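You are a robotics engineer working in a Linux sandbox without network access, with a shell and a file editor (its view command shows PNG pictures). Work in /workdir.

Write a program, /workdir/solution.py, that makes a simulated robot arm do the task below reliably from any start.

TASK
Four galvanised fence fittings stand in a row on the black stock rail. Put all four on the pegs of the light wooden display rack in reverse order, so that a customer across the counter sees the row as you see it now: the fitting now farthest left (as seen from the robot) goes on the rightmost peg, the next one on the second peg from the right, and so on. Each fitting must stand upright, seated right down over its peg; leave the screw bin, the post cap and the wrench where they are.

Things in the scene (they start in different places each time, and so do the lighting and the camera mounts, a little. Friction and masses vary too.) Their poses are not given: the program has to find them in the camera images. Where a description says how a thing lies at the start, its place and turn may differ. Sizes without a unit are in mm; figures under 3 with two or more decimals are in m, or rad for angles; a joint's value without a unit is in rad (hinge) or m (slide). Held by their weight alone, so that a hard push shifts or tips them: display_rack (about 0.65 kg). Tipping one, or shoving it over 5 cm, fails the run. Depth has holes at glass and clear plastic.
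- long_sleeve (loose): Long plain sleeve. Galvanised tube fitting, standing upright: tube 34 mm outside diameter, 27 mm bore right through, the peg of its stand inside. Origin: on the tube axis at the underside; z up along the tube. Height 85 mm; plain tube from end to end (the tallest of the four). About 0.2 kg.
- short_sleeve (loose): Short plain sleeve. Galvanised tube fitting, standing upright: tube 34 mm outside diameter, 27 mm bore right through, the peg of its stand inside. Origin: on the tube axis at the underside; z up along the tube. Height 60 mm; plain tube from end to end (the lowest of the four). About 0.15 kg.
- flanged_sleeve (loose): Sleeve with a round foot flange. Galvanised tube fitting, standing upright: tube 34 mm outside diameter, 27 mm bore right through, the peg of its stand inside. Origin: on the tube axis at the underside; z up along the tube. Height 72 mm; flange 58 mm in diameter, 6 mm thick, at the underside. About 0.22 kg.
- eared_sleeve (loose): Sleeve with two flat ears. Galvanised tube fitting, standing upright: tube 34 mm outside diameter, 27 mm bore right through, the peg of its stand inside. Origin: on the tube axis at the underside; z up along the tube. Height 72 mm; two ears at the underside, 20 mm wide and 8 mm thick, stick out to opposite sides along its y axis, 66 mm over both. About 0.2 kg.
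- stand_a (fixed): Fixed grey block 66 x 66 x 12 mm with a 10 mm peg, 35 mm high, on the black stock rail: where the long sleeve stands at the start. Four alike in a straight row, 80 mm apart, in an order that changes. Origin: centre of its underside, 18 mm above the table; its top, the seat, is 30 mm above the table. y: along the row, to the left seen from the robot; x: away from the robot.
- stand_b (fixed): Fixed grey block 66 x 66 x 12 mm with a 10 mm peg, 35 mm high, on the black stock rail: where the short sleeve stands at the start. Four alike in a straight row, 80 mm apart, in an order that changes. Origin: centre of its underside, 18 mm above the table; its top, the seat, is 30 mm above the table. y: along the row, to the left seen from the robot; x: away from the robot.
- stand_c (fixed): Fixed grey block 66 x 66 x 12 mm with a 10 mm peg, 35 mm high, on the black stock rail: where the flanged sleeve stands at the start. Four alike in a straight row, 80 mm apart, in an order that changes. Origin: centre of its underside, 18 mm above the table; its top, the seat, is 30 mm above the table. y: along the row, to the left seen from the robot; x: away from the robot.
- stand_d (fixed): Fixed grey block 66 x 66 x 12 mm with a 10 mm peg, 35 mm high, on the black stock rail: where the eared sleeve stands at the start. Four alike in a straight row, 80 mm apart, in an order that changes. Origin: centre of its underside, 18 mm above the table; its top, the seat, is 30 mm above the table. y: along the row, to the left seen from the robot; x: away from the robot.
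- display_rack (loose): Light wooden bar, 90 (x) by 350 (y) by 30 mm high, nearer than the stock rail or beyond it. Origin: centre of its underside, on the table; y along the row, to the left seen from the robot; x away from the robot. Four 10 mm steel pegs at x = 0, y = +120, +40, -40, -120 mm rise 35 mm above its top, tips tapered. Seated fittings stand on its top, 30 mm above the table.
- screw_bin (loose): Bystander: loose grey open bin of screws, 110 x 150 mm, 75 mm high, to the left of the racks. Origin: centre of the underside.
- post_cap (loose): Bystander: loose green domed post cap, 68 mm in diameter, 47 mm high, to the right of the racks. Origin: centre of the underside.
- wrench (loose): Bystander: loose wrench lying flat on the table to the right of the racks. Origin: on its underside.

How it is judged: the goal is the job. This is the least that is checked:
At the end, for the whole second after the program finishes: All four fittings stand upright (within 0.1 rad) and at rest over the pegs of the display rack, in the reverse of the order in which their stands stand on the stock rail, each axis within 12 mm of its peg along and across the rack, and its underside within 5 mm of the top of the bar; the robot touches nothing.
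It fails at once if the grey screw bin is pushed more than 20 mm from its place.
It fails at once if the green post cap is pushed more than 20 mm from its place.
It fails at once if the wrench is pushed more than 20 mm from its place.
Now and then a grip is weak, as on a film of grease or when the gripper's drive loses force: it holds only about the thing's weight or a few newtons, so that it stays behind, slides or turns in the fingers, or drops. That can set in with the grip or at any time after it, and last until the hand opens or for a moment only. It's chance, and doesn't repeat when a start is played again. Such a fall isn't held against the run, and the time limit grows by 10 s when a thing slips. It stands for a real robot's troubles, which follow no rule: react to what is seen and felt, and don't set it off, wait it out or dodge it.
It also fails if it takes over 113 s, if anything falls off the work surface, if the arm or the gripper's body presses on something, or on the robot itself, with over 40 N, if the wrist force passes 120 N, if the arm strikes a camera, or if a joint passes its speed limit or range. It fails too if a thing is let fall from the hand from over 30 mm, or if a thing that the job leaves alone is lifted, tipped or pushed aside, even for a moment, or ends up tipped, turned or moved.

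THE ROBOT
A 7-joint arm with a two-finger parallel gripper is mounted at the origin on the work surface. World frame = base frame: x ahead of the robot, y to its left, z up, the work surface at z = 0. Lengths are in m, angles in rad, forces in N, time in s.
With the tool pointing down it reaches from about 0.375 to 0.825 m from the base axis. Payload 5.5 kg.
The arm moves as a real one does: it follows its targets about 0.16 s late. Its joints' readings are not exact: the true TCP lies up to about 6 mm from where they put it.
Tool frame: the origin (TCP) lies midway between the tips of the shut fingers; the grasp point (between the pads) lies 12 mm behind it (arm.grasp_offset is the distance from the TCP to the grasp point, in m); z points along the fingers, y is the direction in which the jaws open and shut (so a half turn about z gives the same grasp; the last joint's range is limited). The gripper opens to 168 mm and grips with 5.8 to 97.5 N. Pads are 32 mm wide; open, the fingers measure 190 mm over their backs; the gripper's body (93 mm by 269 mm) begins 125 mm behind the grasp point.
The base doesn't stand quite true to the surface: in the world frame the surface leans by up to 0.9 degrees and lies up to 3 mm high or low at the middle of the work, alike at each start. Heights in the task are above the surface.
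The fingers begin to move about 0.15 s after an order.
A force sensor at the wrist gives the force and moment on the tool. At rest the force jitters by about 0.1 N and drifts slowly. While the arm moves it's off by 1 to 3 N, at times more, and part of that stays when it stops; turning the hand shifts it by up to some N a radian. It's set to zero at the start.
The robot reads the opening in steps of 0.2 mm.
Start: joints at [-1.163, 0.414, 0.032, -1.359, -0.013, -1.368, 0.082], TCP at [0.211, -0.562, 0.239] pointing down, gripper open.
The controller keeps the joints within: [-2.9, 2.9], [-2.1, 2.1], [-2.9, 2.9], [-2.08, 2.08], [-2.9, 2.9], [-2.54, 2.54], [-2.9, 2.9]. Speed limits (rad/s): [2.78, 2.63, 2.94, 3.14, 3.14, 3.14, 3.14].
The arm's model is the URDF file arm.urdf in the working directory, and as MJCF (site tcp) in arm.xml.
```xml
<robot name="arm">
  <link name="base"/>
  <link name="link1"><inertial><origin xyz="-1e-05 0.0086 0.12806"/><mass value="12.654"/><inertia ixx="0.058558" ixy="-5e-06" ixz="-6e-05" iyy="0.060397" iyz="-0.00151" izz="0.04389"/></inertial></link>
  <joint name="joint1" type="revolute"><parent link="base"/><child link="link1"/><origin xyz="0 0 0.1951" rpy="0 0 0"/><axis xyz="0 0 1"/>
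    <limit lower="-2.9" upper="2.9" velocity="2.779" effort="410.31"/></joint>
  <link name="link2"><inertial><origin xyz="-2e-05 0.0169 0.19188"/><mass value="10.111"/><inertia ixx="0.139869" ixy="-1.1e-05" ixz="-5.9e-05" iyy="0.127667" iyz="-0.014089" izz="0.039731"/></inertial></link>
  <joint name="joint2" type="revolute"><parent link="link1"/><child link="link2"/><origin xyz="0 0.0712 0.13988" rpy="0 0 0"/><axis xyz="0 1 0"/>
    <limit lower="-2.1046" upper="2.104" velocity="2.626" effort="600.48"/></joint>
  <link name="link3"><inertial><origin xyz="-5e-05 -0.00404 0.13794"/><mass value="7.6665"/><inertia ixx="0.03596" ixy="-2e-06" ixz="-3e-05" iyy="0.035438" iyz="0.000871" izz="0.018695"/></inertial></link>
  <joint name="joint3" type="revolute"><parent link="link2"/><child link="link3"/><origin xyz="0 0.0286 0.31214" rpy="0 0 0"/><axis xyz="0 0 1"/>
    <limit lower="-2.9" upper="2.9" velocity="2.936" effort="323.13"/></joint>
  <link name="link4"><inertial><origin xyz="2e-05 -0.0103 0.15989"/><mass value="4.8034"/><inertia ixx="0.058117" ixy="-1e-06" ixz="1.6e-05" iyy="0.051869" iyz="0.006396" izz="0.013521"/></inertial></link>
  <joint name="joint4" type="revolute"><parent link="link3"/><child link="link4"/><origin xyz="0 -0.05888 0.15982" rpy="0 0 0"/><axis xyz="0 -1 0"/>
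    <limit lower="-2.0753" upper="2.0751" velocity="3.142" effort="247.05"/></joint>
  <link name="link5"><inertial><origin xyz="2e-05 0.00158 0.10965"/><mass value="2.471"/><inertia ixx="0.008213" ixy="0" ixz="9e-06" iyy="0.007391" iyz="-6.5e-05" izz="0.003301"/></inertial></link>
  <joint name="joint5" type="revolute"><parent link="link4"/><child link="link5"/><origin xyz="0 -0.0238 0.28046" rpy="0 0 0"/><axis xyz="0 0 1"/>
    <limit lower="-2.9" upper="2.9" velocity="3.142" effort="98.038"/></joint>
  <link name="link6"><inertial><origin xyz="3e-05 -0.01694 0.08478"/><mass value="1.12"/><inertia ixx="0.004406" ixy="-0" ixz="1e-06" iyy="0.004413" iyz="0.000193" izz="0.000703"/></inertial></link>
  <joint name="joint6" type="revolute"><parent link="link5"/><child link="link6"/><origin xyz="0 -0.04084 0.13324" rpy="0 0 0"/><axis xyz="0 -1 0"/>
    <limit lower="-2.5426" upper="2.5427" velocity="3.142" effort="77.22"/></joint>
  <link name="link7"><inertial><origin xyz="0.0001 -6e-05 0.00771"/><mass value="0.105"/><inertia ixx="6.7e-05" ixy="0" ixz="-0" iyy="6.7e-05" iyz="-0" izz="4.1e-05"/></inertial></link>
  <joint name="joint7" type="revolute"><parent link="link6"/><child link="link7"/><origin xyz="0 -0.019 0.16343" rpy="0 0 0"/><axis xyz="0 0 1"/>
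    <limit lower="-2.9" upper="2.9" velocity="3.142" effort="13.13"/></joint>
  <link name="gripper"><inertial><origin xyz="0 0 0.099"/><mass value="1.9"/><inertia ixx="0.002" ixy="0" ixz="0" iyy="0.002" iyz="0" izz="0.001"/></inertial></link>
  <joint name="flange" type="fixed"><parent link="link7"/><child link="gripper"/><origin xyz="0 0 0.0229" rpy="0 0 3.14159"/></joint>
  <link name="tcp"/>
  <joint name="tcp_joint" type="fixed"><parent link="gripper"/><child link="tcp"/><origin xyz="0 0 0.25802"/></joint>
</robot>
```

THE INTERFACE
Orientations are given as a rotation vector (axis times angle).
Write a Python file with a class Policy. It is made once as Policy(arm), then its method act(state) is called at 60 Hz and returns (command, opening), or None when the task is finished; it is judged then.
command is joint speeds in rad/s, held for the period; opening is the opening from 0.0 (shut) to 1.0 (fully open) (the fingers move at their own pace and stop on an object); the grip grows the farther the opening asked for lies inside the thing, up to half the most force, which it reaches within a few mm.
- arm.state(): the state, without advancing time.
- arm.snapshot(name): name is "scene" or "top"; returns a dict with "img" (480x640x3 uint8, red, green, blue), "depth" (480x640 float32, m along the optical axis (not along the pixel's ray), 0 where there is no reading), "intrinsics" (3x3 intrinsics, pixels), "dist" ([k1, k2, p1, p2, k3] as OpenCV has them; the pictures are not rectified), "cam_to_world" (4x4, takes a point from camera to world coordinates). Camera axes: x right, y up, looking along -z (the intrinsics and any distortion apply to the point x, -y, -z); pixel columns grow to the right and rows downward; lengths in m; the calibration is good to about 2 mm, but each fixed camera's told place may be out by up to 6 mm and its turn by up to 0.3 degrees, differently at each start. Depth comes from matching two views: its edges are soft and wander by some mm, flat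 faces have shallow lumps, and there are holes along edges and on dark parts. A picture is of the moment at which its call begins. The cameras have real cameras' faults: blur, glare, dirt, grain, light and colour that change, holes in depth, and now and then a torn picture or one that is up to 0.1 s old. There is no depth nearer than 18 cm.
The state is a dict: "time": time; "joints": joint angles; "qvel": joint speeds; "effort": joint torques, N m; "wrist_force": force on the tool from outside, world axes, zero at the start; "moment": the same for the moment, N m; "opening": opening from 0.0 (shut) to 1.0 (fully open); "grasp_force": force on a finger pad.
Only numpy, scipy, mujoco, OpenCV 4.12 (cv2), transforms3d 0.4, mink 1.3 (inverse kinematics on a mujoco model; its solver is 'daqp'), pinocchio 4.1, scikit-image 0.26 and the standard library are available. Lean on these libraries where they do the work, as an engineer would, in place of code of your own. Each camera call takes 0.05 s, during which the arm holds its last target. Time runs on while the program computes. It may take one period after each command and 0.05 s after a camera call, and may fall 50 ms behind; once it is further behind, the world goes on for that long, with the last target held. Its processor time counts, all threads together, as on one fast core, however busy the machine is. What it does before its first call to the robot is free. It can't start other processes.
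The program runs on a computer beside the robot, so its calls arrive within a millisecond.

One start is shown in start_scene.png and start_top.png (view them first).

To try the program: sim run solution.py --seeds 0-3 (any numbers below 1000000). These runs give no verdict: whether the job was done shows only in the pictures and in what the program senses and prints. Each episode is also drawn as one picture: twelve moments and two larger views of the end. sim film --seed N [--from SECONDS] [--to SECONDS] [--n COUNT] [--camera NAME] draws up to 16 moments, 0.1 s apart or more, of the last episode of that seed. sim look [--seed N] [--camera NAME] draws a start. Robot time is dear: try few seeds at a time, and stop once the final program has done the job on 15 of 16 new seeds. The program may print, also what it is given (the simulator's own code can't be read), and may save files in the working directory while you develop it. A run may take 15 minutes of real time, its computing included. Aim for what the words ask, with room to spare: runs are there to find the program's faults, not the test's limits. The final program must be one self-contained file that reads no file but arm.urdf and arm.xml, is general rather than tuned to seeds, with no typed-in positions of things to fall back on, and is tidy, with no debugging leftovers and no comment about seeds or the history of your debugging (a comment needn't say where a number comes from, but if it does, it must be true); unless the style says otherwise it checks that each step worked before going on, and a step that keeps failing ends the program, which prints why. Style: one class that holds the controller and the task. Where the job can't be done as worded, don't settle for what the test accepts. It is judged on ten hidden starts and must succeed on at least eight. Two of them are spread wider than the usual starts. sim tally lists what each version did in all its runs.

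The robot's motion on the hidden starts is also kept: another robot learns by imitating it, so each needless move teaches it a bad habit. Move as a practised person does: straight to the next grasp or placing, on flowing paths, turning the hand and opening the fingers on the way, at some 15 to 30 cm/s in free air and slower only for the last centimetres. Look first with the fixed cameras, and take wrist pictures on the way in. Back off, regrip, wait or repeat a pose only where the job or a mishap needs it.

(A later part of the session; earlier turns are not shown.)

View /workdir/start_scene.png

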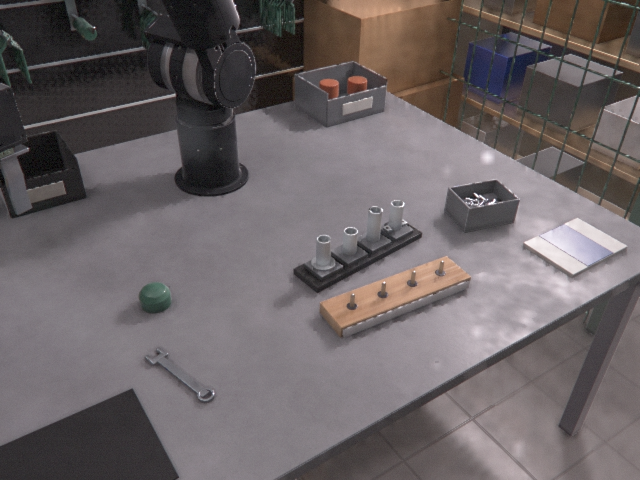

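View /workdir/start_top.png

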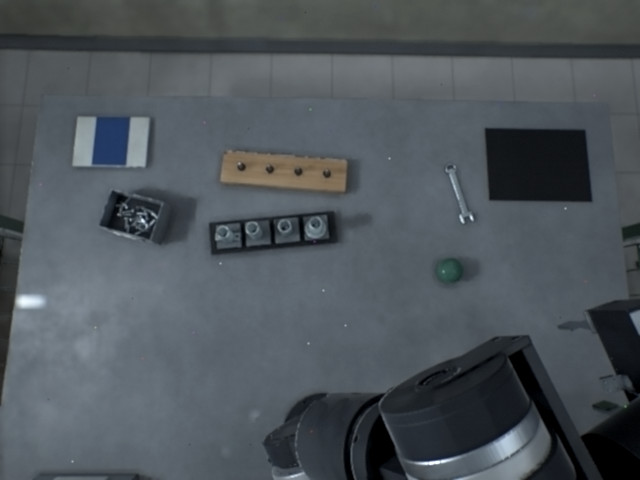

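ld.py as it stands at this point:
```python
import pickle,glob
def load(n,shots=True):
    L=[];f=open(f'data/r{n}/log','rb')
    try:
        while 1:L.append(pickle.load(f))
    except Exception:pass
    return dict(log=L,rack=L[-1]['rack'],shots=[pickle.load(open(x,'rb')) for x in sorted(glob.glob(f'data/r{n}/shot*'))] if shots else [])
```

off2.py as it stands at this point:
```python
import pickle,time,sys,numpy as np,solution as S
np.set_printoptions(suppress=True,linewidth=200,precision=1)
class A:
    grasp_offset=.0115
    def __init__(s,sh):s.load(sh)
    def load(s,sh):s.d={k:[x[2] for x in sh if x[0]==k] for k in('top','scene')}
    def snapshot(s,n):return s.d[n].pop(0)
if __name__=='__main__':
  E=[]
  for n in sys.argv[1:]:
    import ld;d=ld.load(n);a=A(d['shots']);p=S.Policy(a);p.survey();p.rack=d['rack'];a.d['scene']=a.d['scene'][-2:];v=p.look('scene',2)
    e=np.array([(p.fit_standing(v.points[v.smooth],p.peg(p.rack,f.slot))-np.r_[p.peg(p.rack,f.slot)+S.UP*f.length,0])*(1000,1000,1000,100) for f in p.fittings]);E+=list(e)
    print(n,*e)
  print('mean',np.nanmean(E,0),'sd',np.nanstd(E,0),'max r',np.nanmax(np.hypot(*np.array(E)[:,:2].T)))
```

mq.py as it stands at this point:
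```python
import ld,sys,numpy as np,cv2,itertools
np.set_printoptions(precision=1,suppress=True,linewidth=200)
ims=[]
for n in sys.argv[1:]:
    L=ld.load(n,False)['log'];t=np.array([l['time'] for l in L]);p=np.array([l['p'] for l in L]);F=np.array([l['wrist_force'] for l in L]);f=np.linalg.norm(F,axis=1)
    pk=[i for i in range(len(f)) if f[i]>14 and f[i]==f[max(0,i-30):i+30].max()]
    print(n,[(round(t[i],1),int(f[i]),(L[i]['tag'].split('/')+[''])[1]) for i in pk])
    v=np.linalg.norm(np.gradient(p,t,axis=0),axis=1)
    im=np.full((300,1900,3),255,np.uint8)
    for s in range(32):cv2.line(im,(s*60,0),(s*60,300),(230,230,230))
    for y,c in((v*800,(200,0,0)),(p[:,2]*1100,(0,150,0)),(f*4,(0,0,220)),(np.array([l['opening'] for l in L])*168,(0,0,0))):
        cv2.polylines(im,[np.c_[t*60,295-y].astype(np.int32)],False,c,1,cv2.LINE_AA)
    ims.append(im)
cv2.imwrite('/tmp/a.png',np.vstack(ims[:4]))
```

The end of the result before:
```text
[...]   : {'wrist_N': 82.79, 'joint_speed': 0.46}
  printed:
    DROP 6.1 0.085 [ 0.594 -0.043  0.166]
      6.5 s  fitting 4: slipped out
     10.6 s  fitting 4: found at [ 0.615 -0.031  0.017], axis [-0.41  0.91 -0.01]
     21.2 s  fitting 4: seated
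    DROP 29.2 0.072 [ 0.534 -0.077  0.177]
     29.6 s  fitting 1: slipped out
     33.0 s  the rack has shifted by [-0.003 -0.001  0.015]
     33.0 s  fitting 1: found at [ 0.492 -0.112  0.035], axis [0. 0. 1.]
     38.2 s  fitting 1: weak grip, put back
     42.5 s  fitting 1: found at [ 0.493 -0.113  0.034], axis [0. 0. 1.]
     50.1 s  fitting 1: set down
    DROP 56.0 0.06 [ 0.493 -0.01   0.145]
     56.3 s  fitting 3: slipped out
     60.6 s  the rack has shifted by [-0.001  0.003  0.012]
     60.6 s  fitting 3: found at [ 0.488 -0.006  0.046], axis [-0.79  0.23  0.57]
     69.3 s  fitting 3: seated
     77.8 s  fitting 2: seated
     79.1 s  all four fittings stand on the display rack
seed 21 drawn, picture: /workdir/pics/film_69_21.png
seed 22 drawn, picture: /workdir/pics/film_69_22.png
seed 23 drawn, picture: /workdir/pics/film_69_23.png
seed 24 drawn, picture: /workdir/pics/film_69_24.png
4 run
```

```bash
cd /workdir; cat > ends.py <<'E'
import ld,sys,numpy as np,cv2
rows=[]
for n in sys.argv[1:]:
    s=[x[2]['img'][150:450,110:560,::-1] for x in ld.load(n)['shots'] if x[0]=='scene'];rows.append(np.hstack([s[0],s[-1],cv2.convertScaleAbs(cv2.absdiff(s[0],s[-1]),alpha=3)]))
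cv2.imwrite('/tmp/a.png',cv2.resize(np.vstack(rows),None,fx=1.3,fy=1.3))
E
python ends.py 21 22 23 24; python off2.py 21 22 23 24; python mq.py 24 >/tmp/mq.txt; cat /tmp/mq.txt | sed 's/np.float64//g'; python ends.py 21 22 23 24; sed -n 1,420p solution.py; awk 'length>120{print FILENAME": "FNR}' solution.py
```

View /tmp/a.png

```text
21 [ 0.6 -2.8  1.  87.7] [-1.5  3.1  0.7 82. ] [ 0.6 -0.7  1.9 82.8] [ 1.7  0.4  0.4 87.4]
22 [ 1.1  3.8  0.6 84.9] [-1.9  1.2 -0.4 74.6] [ 1.4 -0.   1.1 86.7] [-3.3 -0.8  1.3 87.5]
23 [-0.9 -3.9 -0.6 89. ] [ 1.4 -1.4  0.7 89. ] [ 8.  11.1 -0.9 75.5] [-1.2 -4.9  0.9 82.6]
24 [ 1.9  0.3  0.2 90.3] [-0.6  0.   0.7 83.3] [ 0.8 -4.7  0.7 86.2] [ 5.3 -0.7 -3.2 84.2]
mean [ 0.8 -0.   0.3 84.6] sd [2.7 3.7 1.1 4.4] max r 13.645090852481713
24 [((21.3), 30, 'wait'), ((28.0), 16, 'carry'), ((50.2), 93, 'wait'), ((69.3), 18, 'wait'), ((74.3), 19, 'carry'), ((77.9), 37, 'wait')]
"""Move four fence fittings from the stock rail onto the display rack, in reverse order.

All geometry is in the table frame: the scene camera's idea of the world, levelled so that the
work surface is z = 0. The top camera is tied to that frame by the rack, and the arm by sightings
of the gripper's body. A hand pose is the grasp point and the tool's rotation. Units: m, rad, N, s.
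"""
from collections import deque
from itertools import combinations, islice, product
from types import SimpleNamespace

import cv2
import mink
import mujoco
import numpy as np
from scipy import ndimage
from scipy.optimize import least_squares
from scipy.spatial import KDTree
from scipy.spatial.transform import Rotation
from scipy.special import expit
from skimage.feature import peak_local_max

DT = 1 / 60
UP = np.array([0.0, 0.0, 1.0])

# The things
SEAT = 0.030                                    # top of the stands and of the rack
PEG_HEIGHT, PEG_RADIUS, WASHER_RADIUS = 0.035, 0.005, 0.011
ROW = np.array([0.12, 0.04, -0.04, -0.12])      # pegs along the rail or the rack, left to right
RACK_HALF = np.array([0.045, 0.175])
TUBE_RADIUS = 0.017
FOOT_RADIUS, FOOT_HEIGHT = 0.031, 0.007         # one disc stands for the flange or the ears
LENGTHS = (0.060, 0.072, 0.072, 0.085)          # the middle two have a foot

# The hand, in tool axes from the grasp point
STROKE = 0.168
OPEN = 0.066
SQUEEZE = 0.012                                 # how far inside a fitting the fingers are sent
BODY_FACES = np.array([0.030, 0.1345, 0.243])   # side, end and top of the gripper's body
SENSOR = np.array([0.0, 0.0, -0.269])           # the moment is read about the last joint's origin
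FINGER_PARTS = ((-0.030, 0.0115, 0.011), (-0.075, -0.030, 0.016), (-0.125, -0.075, 0.024))     # z, z, thickness
BODY_BOXES = (((-0.063, -0.135, -0.245), (0.031, 0.135, -0.125)),
              ((-0.045, -0.045, -0.370), (0.045, 0.045, -0.245)),
              ((-0.090, -0.090, -0.500), (0.090, 0.090, -0.370)))

# The arm
SHOULDER, WRIST = 0.335, 0.433                  # height of joint 2; from joint 6 to the grasp point
REACH = (0.464, 0.86)                           # from the shoulder to the wrist

# Motion
FAST, NEAR = 0.30, 0.12                         # speeds in free air and round a fitting
THREAD, TOUCH = 0.058, 0.022                    # down a peg and onto the seat, per metre from the robot's base
ACCELERATION, BRAKING, TURN_RATE = 0.7, 2.5, 1.0
HIGH = 0.20                                     # a hand this high clears everything and hides little
SLIDE = 0.03                                    # room for a fitting that has slid down in the fingers
CONTACT, KNOCK = 7.0, 20.0                      # wrist forces of an expected and an unexpected touch
WEAK = 25.0                                     # about half the pad force of a sound grip
MAX_TRIES = 6

# The part of the table that is searched (low and high corner), and the grid laid over it
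AREA = np.array([[0.20, -0.55], [0.95, 0.60]])
CELL = 0.0025


class Policy:
    def __init__(self, arm):
        self.arm = arm
        model = mujoco.MjModel.from_xml_path("arm.xml")
        self.target, self.measured, self.trial = (mink.Configuration(model) for _ in range(3))
        self.hand_task = mink.FrameTask("tcp", "site", position_cost=1.0, orientation_cost=0.06)
        self.elbow_task = mink.PostureTask(model, cost=np.array([0, 0, 0.006, 0, 0.001, 0, 0]), gain=0.02)
        self.elbow_task.set_target(np.zeros(7))
        self.limits = [mink.ConfigurationLimit(model, min_distance_from_limits=0.02),
                       mink.VelocityLimit(model, {f"joint{i}": 2.0 for i in range(1, 8)})]
        self.cameras = {}
        self.hand_sightings = 0
        self.wrenches = deque(maxlen=24)
        self.gap = STROKE
        self.script = self.run()

    def act(self, state):
        self.state = state
        self.wrenches.append(np.r_[state["wrist_force"], state["moment"]])
        try:
            return next(self.script, None)
        except RuntimeError as reason:
            self.report(f"giving up: {reason}")
            return None

    def report(self, text):
        print(f"{self.state['time']:5.1f} s  {text}")

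    # ------------------------------------------------------------------ the task

    def run(self):
        """Yield one command per period until all four fittings are seen on their pegs."""
        for tries_left in (2, 1, 0):
            try:
                self.survey()
                break
            except RuntimeError:
                if not tries_left:
                    raise
        self.target.update(self.state["joints"])
        self.position, self.rotation = self.home = self.hand_pose()
        while todo := [f for f in self.fittings if not self.is_over(f, self.peg(self.rack, f.slot))]:
            fitting = min(todo, key=lambda f: (self.is_in_stock(f), np.linalg.norm(f.base - self.position)))
            fitting.tries += 1
            if fitting.tries > MAX_TRIES:
                raise RuntimeError(f"{fitting.name} is not on its peg after {MAX_TRIES} tries")
            yield from self.transfer(fitting)
            if all(self.is_over(f, self.peg(self.rack, f.slot)) for f in self.fittings):
                yield from self.verify(self.fittings)
        self.report("all four fittings stand on the display rack")

    def transfer(self, fitting):
        """One try at moving a fitting; whatever happens, its recorded pose is up to date afterwards."""
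        in_stock = self.is_in_stock(fitting)
        plan = (in_stock and self.plan_from_stock(fitting)) or self.plan_any_grip(fitting)
        outcome = yield from self.pick(fitting, plan)
        if outcome == "held":
            outcome = yield from self.carry(fitting, plan)
        self.report(f"{fitting.name}: {outcome}")
        self.gap = plan.release
        yield from self.wait(0.6, lambda: self.state["grasp_force"] < 0.5)
        if outcome == "seated" and in_stock:
            fitting.base = plan.base
        elif outcome in ("laid down", "caught, put back"):
            yield from self.search()
        elif not (outcome == "weak grip, put back" and plan.routine):
            yield from self.verify([fitting])

    def pick(self, fitting, plan):
        """Reach round the fitting and grip it."""
        self.gap = plan.gap
        if np.linalg.norm(plan.pick[0] - self.position) < 0.015:
            yield from self.wait(0.5, lambda: self.jaws() > plan.gap - 0.008)
        elif (yield from self.follow(self.path_in(plan), self.knocked)):
            return "knocked on the way in"
        if not self.hand_sightings:
            yield from self.wait(0.12)
            self.calibrate_hand()
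            error = (plan.pick[0] - self.position) * (1, 1, 0)
            if np.any(np.abs(self.rotation.inv().apply(error)[:2]) > (0.008, 0.0035)):
                yield from self.follow(self.line(self.position + error, NEAR))
        self.gap = plan.width - SQUEEZE
        yield from self.wait(0.2)
        if self.is_in_stock(fitting):
            self.calibrate_hand()
        yield from self.wait(1.0, lambda: self.state["grasp_force"] > 5 and self.jaws() < plan.width + 0.002)
        yield from self.wait(0.05)
        if self.state["grasp_force"] < 1 or abs(self.jaws() - plan.width) > 0.005:
            return "missed"
        return "held"

    def carry(self, fitting, plan):
        """Carry the gripped fitting to the plan's goal and lower it until it bears, minding the grip."""
        start = position, rotation = self.hand_pose()
        offset, axis = rotation.inv().apply([fitting.base - position, fitting.axis])
        offset[1] = -round(axis[1]) * fitting.length / 2        # the jaws have centred it
        goal = plan.base - plan.place[1].apply(offset)

        def event():
            hand = self.hand_pose()[0]
            if self.is_empty():
                return "slipped out"
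            if self.state["grasp_force"] < WEAK and np.linalg.norm((self.position - position)[:2]) < 0.012:
                return "weak grip"
            if self.load()[2] > CONTACT and np.all(np.abs(hand - goal) < (0.008, 0.008, PEG_HEIGHT + 0.012)):
                return "bears"
            if self.knocked() and np.linalg.norm(hand - position) > 0.008:
                return "caught"
            return None

        outcome = yield from self.follow(self.path_across(fitting, plan, (self.position, self.rotation), goal), event)
        if outcome in (None, "bears"):
            outcome = (yield from self.seat(fitting, plan, goal)) if plan.to_peg else "laid down"
        if outcome in ("weak grip", "caught") and not self.is_empty():
            back = yield from self.put_back(start)
            outcome += ", put back" if back else ", set down short"
        return "slipped out" if self.is_empty() else outcome

    def seat(self, fitting, plan, goal):
        """Judge where the lowered fitting has stopped; if on the peg's tip, move it towards the felt contact."""
        hang = plan.base - goal
        for catches in range(4):
            short = self.position[2] - goal[2]
            if short < PEG_HEIGHT - 0.011 or self.is_empty():
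                return "set down" if catches or short > 0.005 else "seated"
            yield from self.wait(DT)
            shift = (self.contact_point(SEAT + PEG_HEIGHT) - self.position - hang) * (1, 1, 0)
            if self.peg_is_covered(plan.base):
                return "set down"                               # it had slid down in the fingers
            self.report(f"{fitting.name}: caught {short * 1000:.0f} mm above its seat")
            if catches < 3:
                goal = goal + shift * 0.01 / max(np.linalg.norm(shift), 0.01)
                yield from self.follow(self.line(self.position + 0.005 * UP, NEAR))
                yield from self.follow(self.line(np.r_[goal[:2], self.position[2]], NEAR))
                thread, touch = self.contact_speeds(goal)
                yield from self.follow(self.line(goal - 0.005 * UP, thread, [(0.007, touch)]), self.is_down)
        return "caught"

    def put_back(self, pose):
        """Take the fitting back to the pose in which it was gripped; return whether the hand got there."""
        thread = self.contact_speeds(pose[0])[0]
        if np.linalg.norm((self.position - pose[0])[:2]) < 0.004:
            path = self.line(pose[0], thread)
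        else:
            far = np.linalg.norm((self.position - pose[0])[:2]) > 0.03
            drop = 0.07 if far else np.clip(self.position[2] - pose[0][2], 0, 0.05)
            path = self.arc((self.position, self.rotation), pose, HIGH if far else self.position[2],
                            0.04 * far * UP, drop * UP, [(0.05, thread)])
        yield from self.follow(path, self.is_down)
        return np.linalg.norm(self.position - pose[0]) < 0.01

    def verify(self, fittings):
        """Lift the hand clear and see that each fitting stands on one of its two pegs; if not, search."""
        if self.position[2] < HIGH - 0.01:
            yield from self.follow(self.line(np.r_[self.position[:2], HIGH], FAST))
        for count in (2, 3):
            scene = self.look("scene", count)
            if all(self.seen_on_a_peg(scene, fitting) for fitting in fittings):
                return
        yield from self.search()

    def search(self):
        """Clear both cameras' view, then find the rack and every fitting anew."""
        yield from self.follow(self.arc((self.position, self.rotation), self.home, HIGH, 0.07 * UP, 0 * UP))
        yield from self.wait(0.15)
        scene, top = self.look("scene", 3), self.look("top", 3)
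        self.follow_rack(top)
        strays = [f for f in self.fittings if not self.seen_on_a_peg(scene, f)]
        points = np.vstack([scene.points[scene.smooth], top.points[top.smooth]])
        points = points[self.is_raised(points)]
        points = points[KDTree(self.obstacles(strays)).query(points, distance_upper_bound=0.01)[0] > 0.006]
        for fitting in sorted(strays, key=lambda f: -np.count_nonzero(self.near_record(f, points))):
            points = self.find_stray(fitting, points)
            self.report(f"{fitting.name}: found at {fitting.base.round(3)}, axis {fitting.axis.round(2)}")

    @staticmethod
    def peg(row, slot):
        """Foot of a peg of the rack or the rail, whose pose is (x, y, yaw)."""
        x, y, yaw = row
        return np.array([x - ROW[slot] * np.sin(yaw), y + ROW[slot] * np.cos(yaw), SEAT])

    @staticmethod
    def is_over(fitting, peg):
        return fitting.axis[2] > 0.99 and np.linalg.norm(fitting.base - peg) < 0.015

    def is_in_stock(self, fitting):
        return any(self.is_over(fitting, self.peg(self.rail, slot)) for slot in range(4))

    # ------------------------------------------------------------------ touch

    def jaws(self):
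        return self.state["opening"] * STROKE

    def is_empty(self):
        return self.jaws() < self.gap + SQUEEZE / 2

    def is_down(self):
        return self.is_empty() or self.load()[2] > CONTACT

    def load(self):
        """Recent change of the wrist force and moment, which is free of the sensor's slow errors."""
        return self.wrenches[-1] - np.median(self.wrenches, axis=0)

    def knocked(self):
        return np.linalg.norm(self.load()[:3]) > KNOCK and np.linalg.norm(self.state["wrist_force"]) > KNOCK

    def contact_point(self, height):
        """Where the line of action of the felt load crosses the given height."""
        force, moment = np.split(self.load(), 2)
        position, rotation = self.hand_pose()
        point = position + rotation.apply(SENSOR) + np.cross(force, moment) / (force @ force)
        return point + force * (height - point[2]) / max(force[2], 1.0)

    # ------------------------------------------------------------------ planning

    @staticmethod
    def pointing_down(yaw):
        """Tool rotation with the jaws opening along the given heading."""
        return Rotation.from_euler("xz", [np.pi, yaw - np.pi / 2])

    def from_above(self, position, yaw):
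        """Hand pose pointing down, and the lean that it needs where the elbow can fold no further."""
        radius = np.hypot(*position[:2])
        lean = max(np.sqrt(REACH[0] ** 2 - (position[2] + WRIST - SHOULDER) ** 2) - radius, 0) / WRIST
        return (position, Rotation.from_rotvec(lean * np.cross(UP, position) / radius) * self.pointing_down(yaw)), lean

    def plan_from_stock(self, fitting):
        """Grip from above, over the centre of mass, jaws across the row; None if that would cant the tube too far."""
        hold = (fitting.length / 2 + 0.008) * UP
        peg = self.peg(self.rack, fitting.slot)
        pick, pick_lean = self.from_above(fitting.base + hold, self.rail[2])
        place, place_lean = self.from_above(peg + hold, self.rack[2])
        if pick_lean > 0.045 or place_lean > 0.1:
            return None
        return SimpleNamespace(pick=pick, place=place, base=peg, width=2 * TUBE_RADIUS, gap=OPEN, release=OPEN,
                               to_peg=True, routine=True)

    def plan_any_grip(self, fitting):
        """Stand a stray or awkward fitting on its peg in one grip, or else lay it where the next grip can."""
        obstacles = self.obstacles([fitting])
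        for margin, to_peg in product((0.003, -0.001), (True, False)):
            goals = [(self.peg(self.rack, fitting.slot), UP)] if to_peg else self.free_spots(fitting, obstacles)
            for plan in islice(self.grips(fitting, to_peg, obstacles, margin), 14):
                joints = self.rehearse(self.target.q, self.path_in(plan), plan.gap, obstacles)
                if joints is None:
                    continue
                for plan.base, axis in goals:
                    places = (pose for pose in self.placings(fitting, plan.pick, plan.base, axis)
                              if self.hand_fits(pose, plan.release, obstacles, 0.005))
                    for plan.place in islice(places, 0, 12, 2):
                        path = self.path_across(fitting, plan, plan.pick, plan.place[0])
                        if self.rehearse(joints, path, plan.width, obstacles) is not None:
                            return plan
        raise RuntimeError(f"{fitting.name} lies where the hand cannot take it")

    def grips(self, fitting, to_peg, obstacles, margin):
        """Clear grips on a fitting in any attitude, best first: across the tube, or end to end if it is only shifted."""
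        heading = np.arctan2(fitting.axis[1], fitting.axis[0]) if abs(fitting.axis[2]) < 1 else self.rack[2]
        leans = [(0, slant) for slant in (0, 20, -20, 33, -33, 45, -45, 60, -60)]
        if not to_peg:
            leans += [(0, 90), (0, -90), (90, 0), (-90, 0)]
        angles = np.radians([(roll, *lean) for roll in range(0, 360, 15) for lean in leans])
        rotations = (Rotation.align_vectors(fitting.axis, UP)[0] * self.pointing_down(heading)
                     * Rotation.from_euler("ZXY", angles))
        axes = rotations.as_matrix()
        tilt = np.arccos(np.clip(-axes[:, 2, 2], -1, 1))
        cost = tilt ** 2 + to_peg * angles[:, 2] ** 2 + 4 * axes[:, 2, 1] ** 2 + 0.1 * (angles[:, 1] ** 2 + axes[:, 1, 1])
        middle = fitting.base + fitting.axis * fitting.length / 2
        for index in np.argsort(cost):
            (_, endwise, slant), rotation = angles[index], rotations[index]
            if tilt[index] > 1.15 or not self.in_reach(middle, rotation):
                continue
            outwards = np.cross(fitting.axis, np.cross(fitting.axis, axes[index, :, 2]))
            outwards /= max(np.linalg.norm(outwards), 0.1)
            width = fitting.length if endwise else 2 * TUBE_RADIUS
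            if endwise:
                shifts = np.outer((0, 0.007, -0.007), axes[index, :, 0])
            else:                       # a hold near the top keeps a slanted hand clear of the neighbours on the rack
                near_top = fitting.length / 2 - 0.015
                shifts = np.outer((near_top, 0.004) if to_peg else (0, near_top), fitting.axis)
            for room, shift, back in product((0.024, 0.012), shifts, (0, 0.004, 0.007)):
                pick = middle + shift + back * outwards, rotation
                if self.hand_fits(pick, width + room, obstacles, margin):
                    yield SimpleNamespace(pick=pick, width=width, gap=width + room, release=width + 0.014,
                                          to_peg=to_peg, routine=False)
                    break

    def placings(self, fitting, pick, base, axis):
        """Reachable hand poses that bring the gripped fitting to the given base and axis, best first."""
        turns = (Rotation.from_rotvec(np.radians(np.arange(0, 360, 10))[:, None] * axis)
                 * Rotation.align_vectors(axis, fitting.axis)[0])
        rotations = turns * pick[1]
        positions = base + turns.apply(pick[0] - fitting.base)
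        tilt = np.arccos(np.clip(-rotations.apply(UP)[:, 2], -1, 1))
        return [(positions[i], rotations[i]) for i in np.argsort(3 * tilt + turns.magnitude())
                if tilt[i] < 1.2 and self.in_reach(positions[i], rotations[i])]

    def free_spots(self, fitting, obstacles):
        """For each way of lying side-on to the robot, the nearest spot with room for a well slanted grip."""
        radius, bearing = np.mgrid[0.44:0.72:0.03, -0.85:0.85:0.05].reshape(2, -1)
        spots = np.c_[radius * np.cos(bearing), radius * np.sin(bearing), np.full(len(radius), TUBE_RADIUS + 0.003)]
        roomy = np.flatnonzero(KDTree(obstacles[:, :2]).query(spots[:, :2])[0] > 0.07)
        goals = []
        for side in (1, -1):
            for index in sorted(roomy, key=lambda index: np.linalg.norm(spots[index] - fitting.base)):
                above = self.pointing_down(bearing[index] + np.pi * (side > 0))
                grip = spots[index] + 0.004 * UP, above * Rotation.from_euler("y", -1.0)
                if self.in_reach(*grip) and self.hand_fits(grip, OPEN, obstacles, 0.012):
                    axis = above.apply([1, 0, 0])
                    goals.append((spots[index] - axis * fitting.length / 2, axis))
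                    break
        return sorted(goals, key=lambda goal: np.linalg.norm(goal[0] - fitting.base) - 0.2 * goal[1] @ fitting.axis)

    @staticmethod
    def in_reach(position, rotation):
        return REACH[0] < np.linalg.norm(position - WRIST * rotation.apply(UP) - SHOULDER * UP) < REACH[1]

    def obstacles(self, ignored):
        """Points on everything that stands on the table, less the ignored fittings."""
        parts = [self.fixtures, self.rack_points]
        for row, slot in product((self.rack, self.rail), range(4)):
            parts.append(self.shell(self.peg(row, slot), UP, PEG_RADIUS, PEG_HEIGHT))
        for f in self.fittings:
            if not any(f is other for other in ignored):
                parts += [self.shell(f.base, f.axis, radius, f.length) for radius in (TUBE_RADIUS, 0.008)]
                if f.footed:
                    parts += [self.shell(f.base, f.axis, radius, FOOT_HEIGHT) for radius in (FOOT_RADIUS, 0.024)]
        return np.vstack(parts)

    @staticmethod
    def shell(base, axis, radius, length):
        angle, height = np.meshgrid(np.arange(0, 2 * np.pi, 0.005 / radius), np.linspace(0, length, int(length / 0.005) + 2))
        points = np.c_[radius * np.cos(angle.ravel()), radius * np.sin(angle.ravel()), height.ravel()]
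        return base + Rotation.align_vectors(axis, UP)[0].apply(points)

    @staticmethod
    def hand_fits(pose, gap, obstacles, margin):
        """Whether the open fingers keep the margin from the table and the obstacles, and the body more."""
        position, axes = pose[0], pose[1].as_matrix()
        fingers = [((-0.016, side * 0.014, back), (0.016, side * (gap / 2 + thickness), front))
                   for side in (1, -1) for back, front, thickness in FINGER_PARTS]
        local = (obstacles - position) @ axes
        for box, room in [(box, margin) for box in fingers] + [(box, margin + 0.008) for box in BODY_BOXES]:
            centre, half = np.mean(box, axis=0), np.ptp(box, axis=0) / 2
            if position[2] + axes[2] @ centre - np.abs(axes[2]) @ half < min(room + 0.003, 0.003):
                return False
            near = local[np.abs(local[:, 2] - centre[2]) < half[2] + room]
            if np.any(np.all(np.abs(near - centre) < half + room, axis=1)):
                return False
        return True

    def rehearse(self, joints, path, gap, obstacles):
        """Try a path on the arm's model; return the joint angles at its end, or None if it cannot be followed."""
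        self.trial.update(joints)
        for pose in path[::6]:
            self.solve(self.trial, *pose, 5 * DT)
            if np.linalg.norm(self.hand_task.compute_error(self.trial)) > 0.012:
solution.py: 320
solution.py: 330
solution.py: 395
solution.py: 616
solution.py: 756
```

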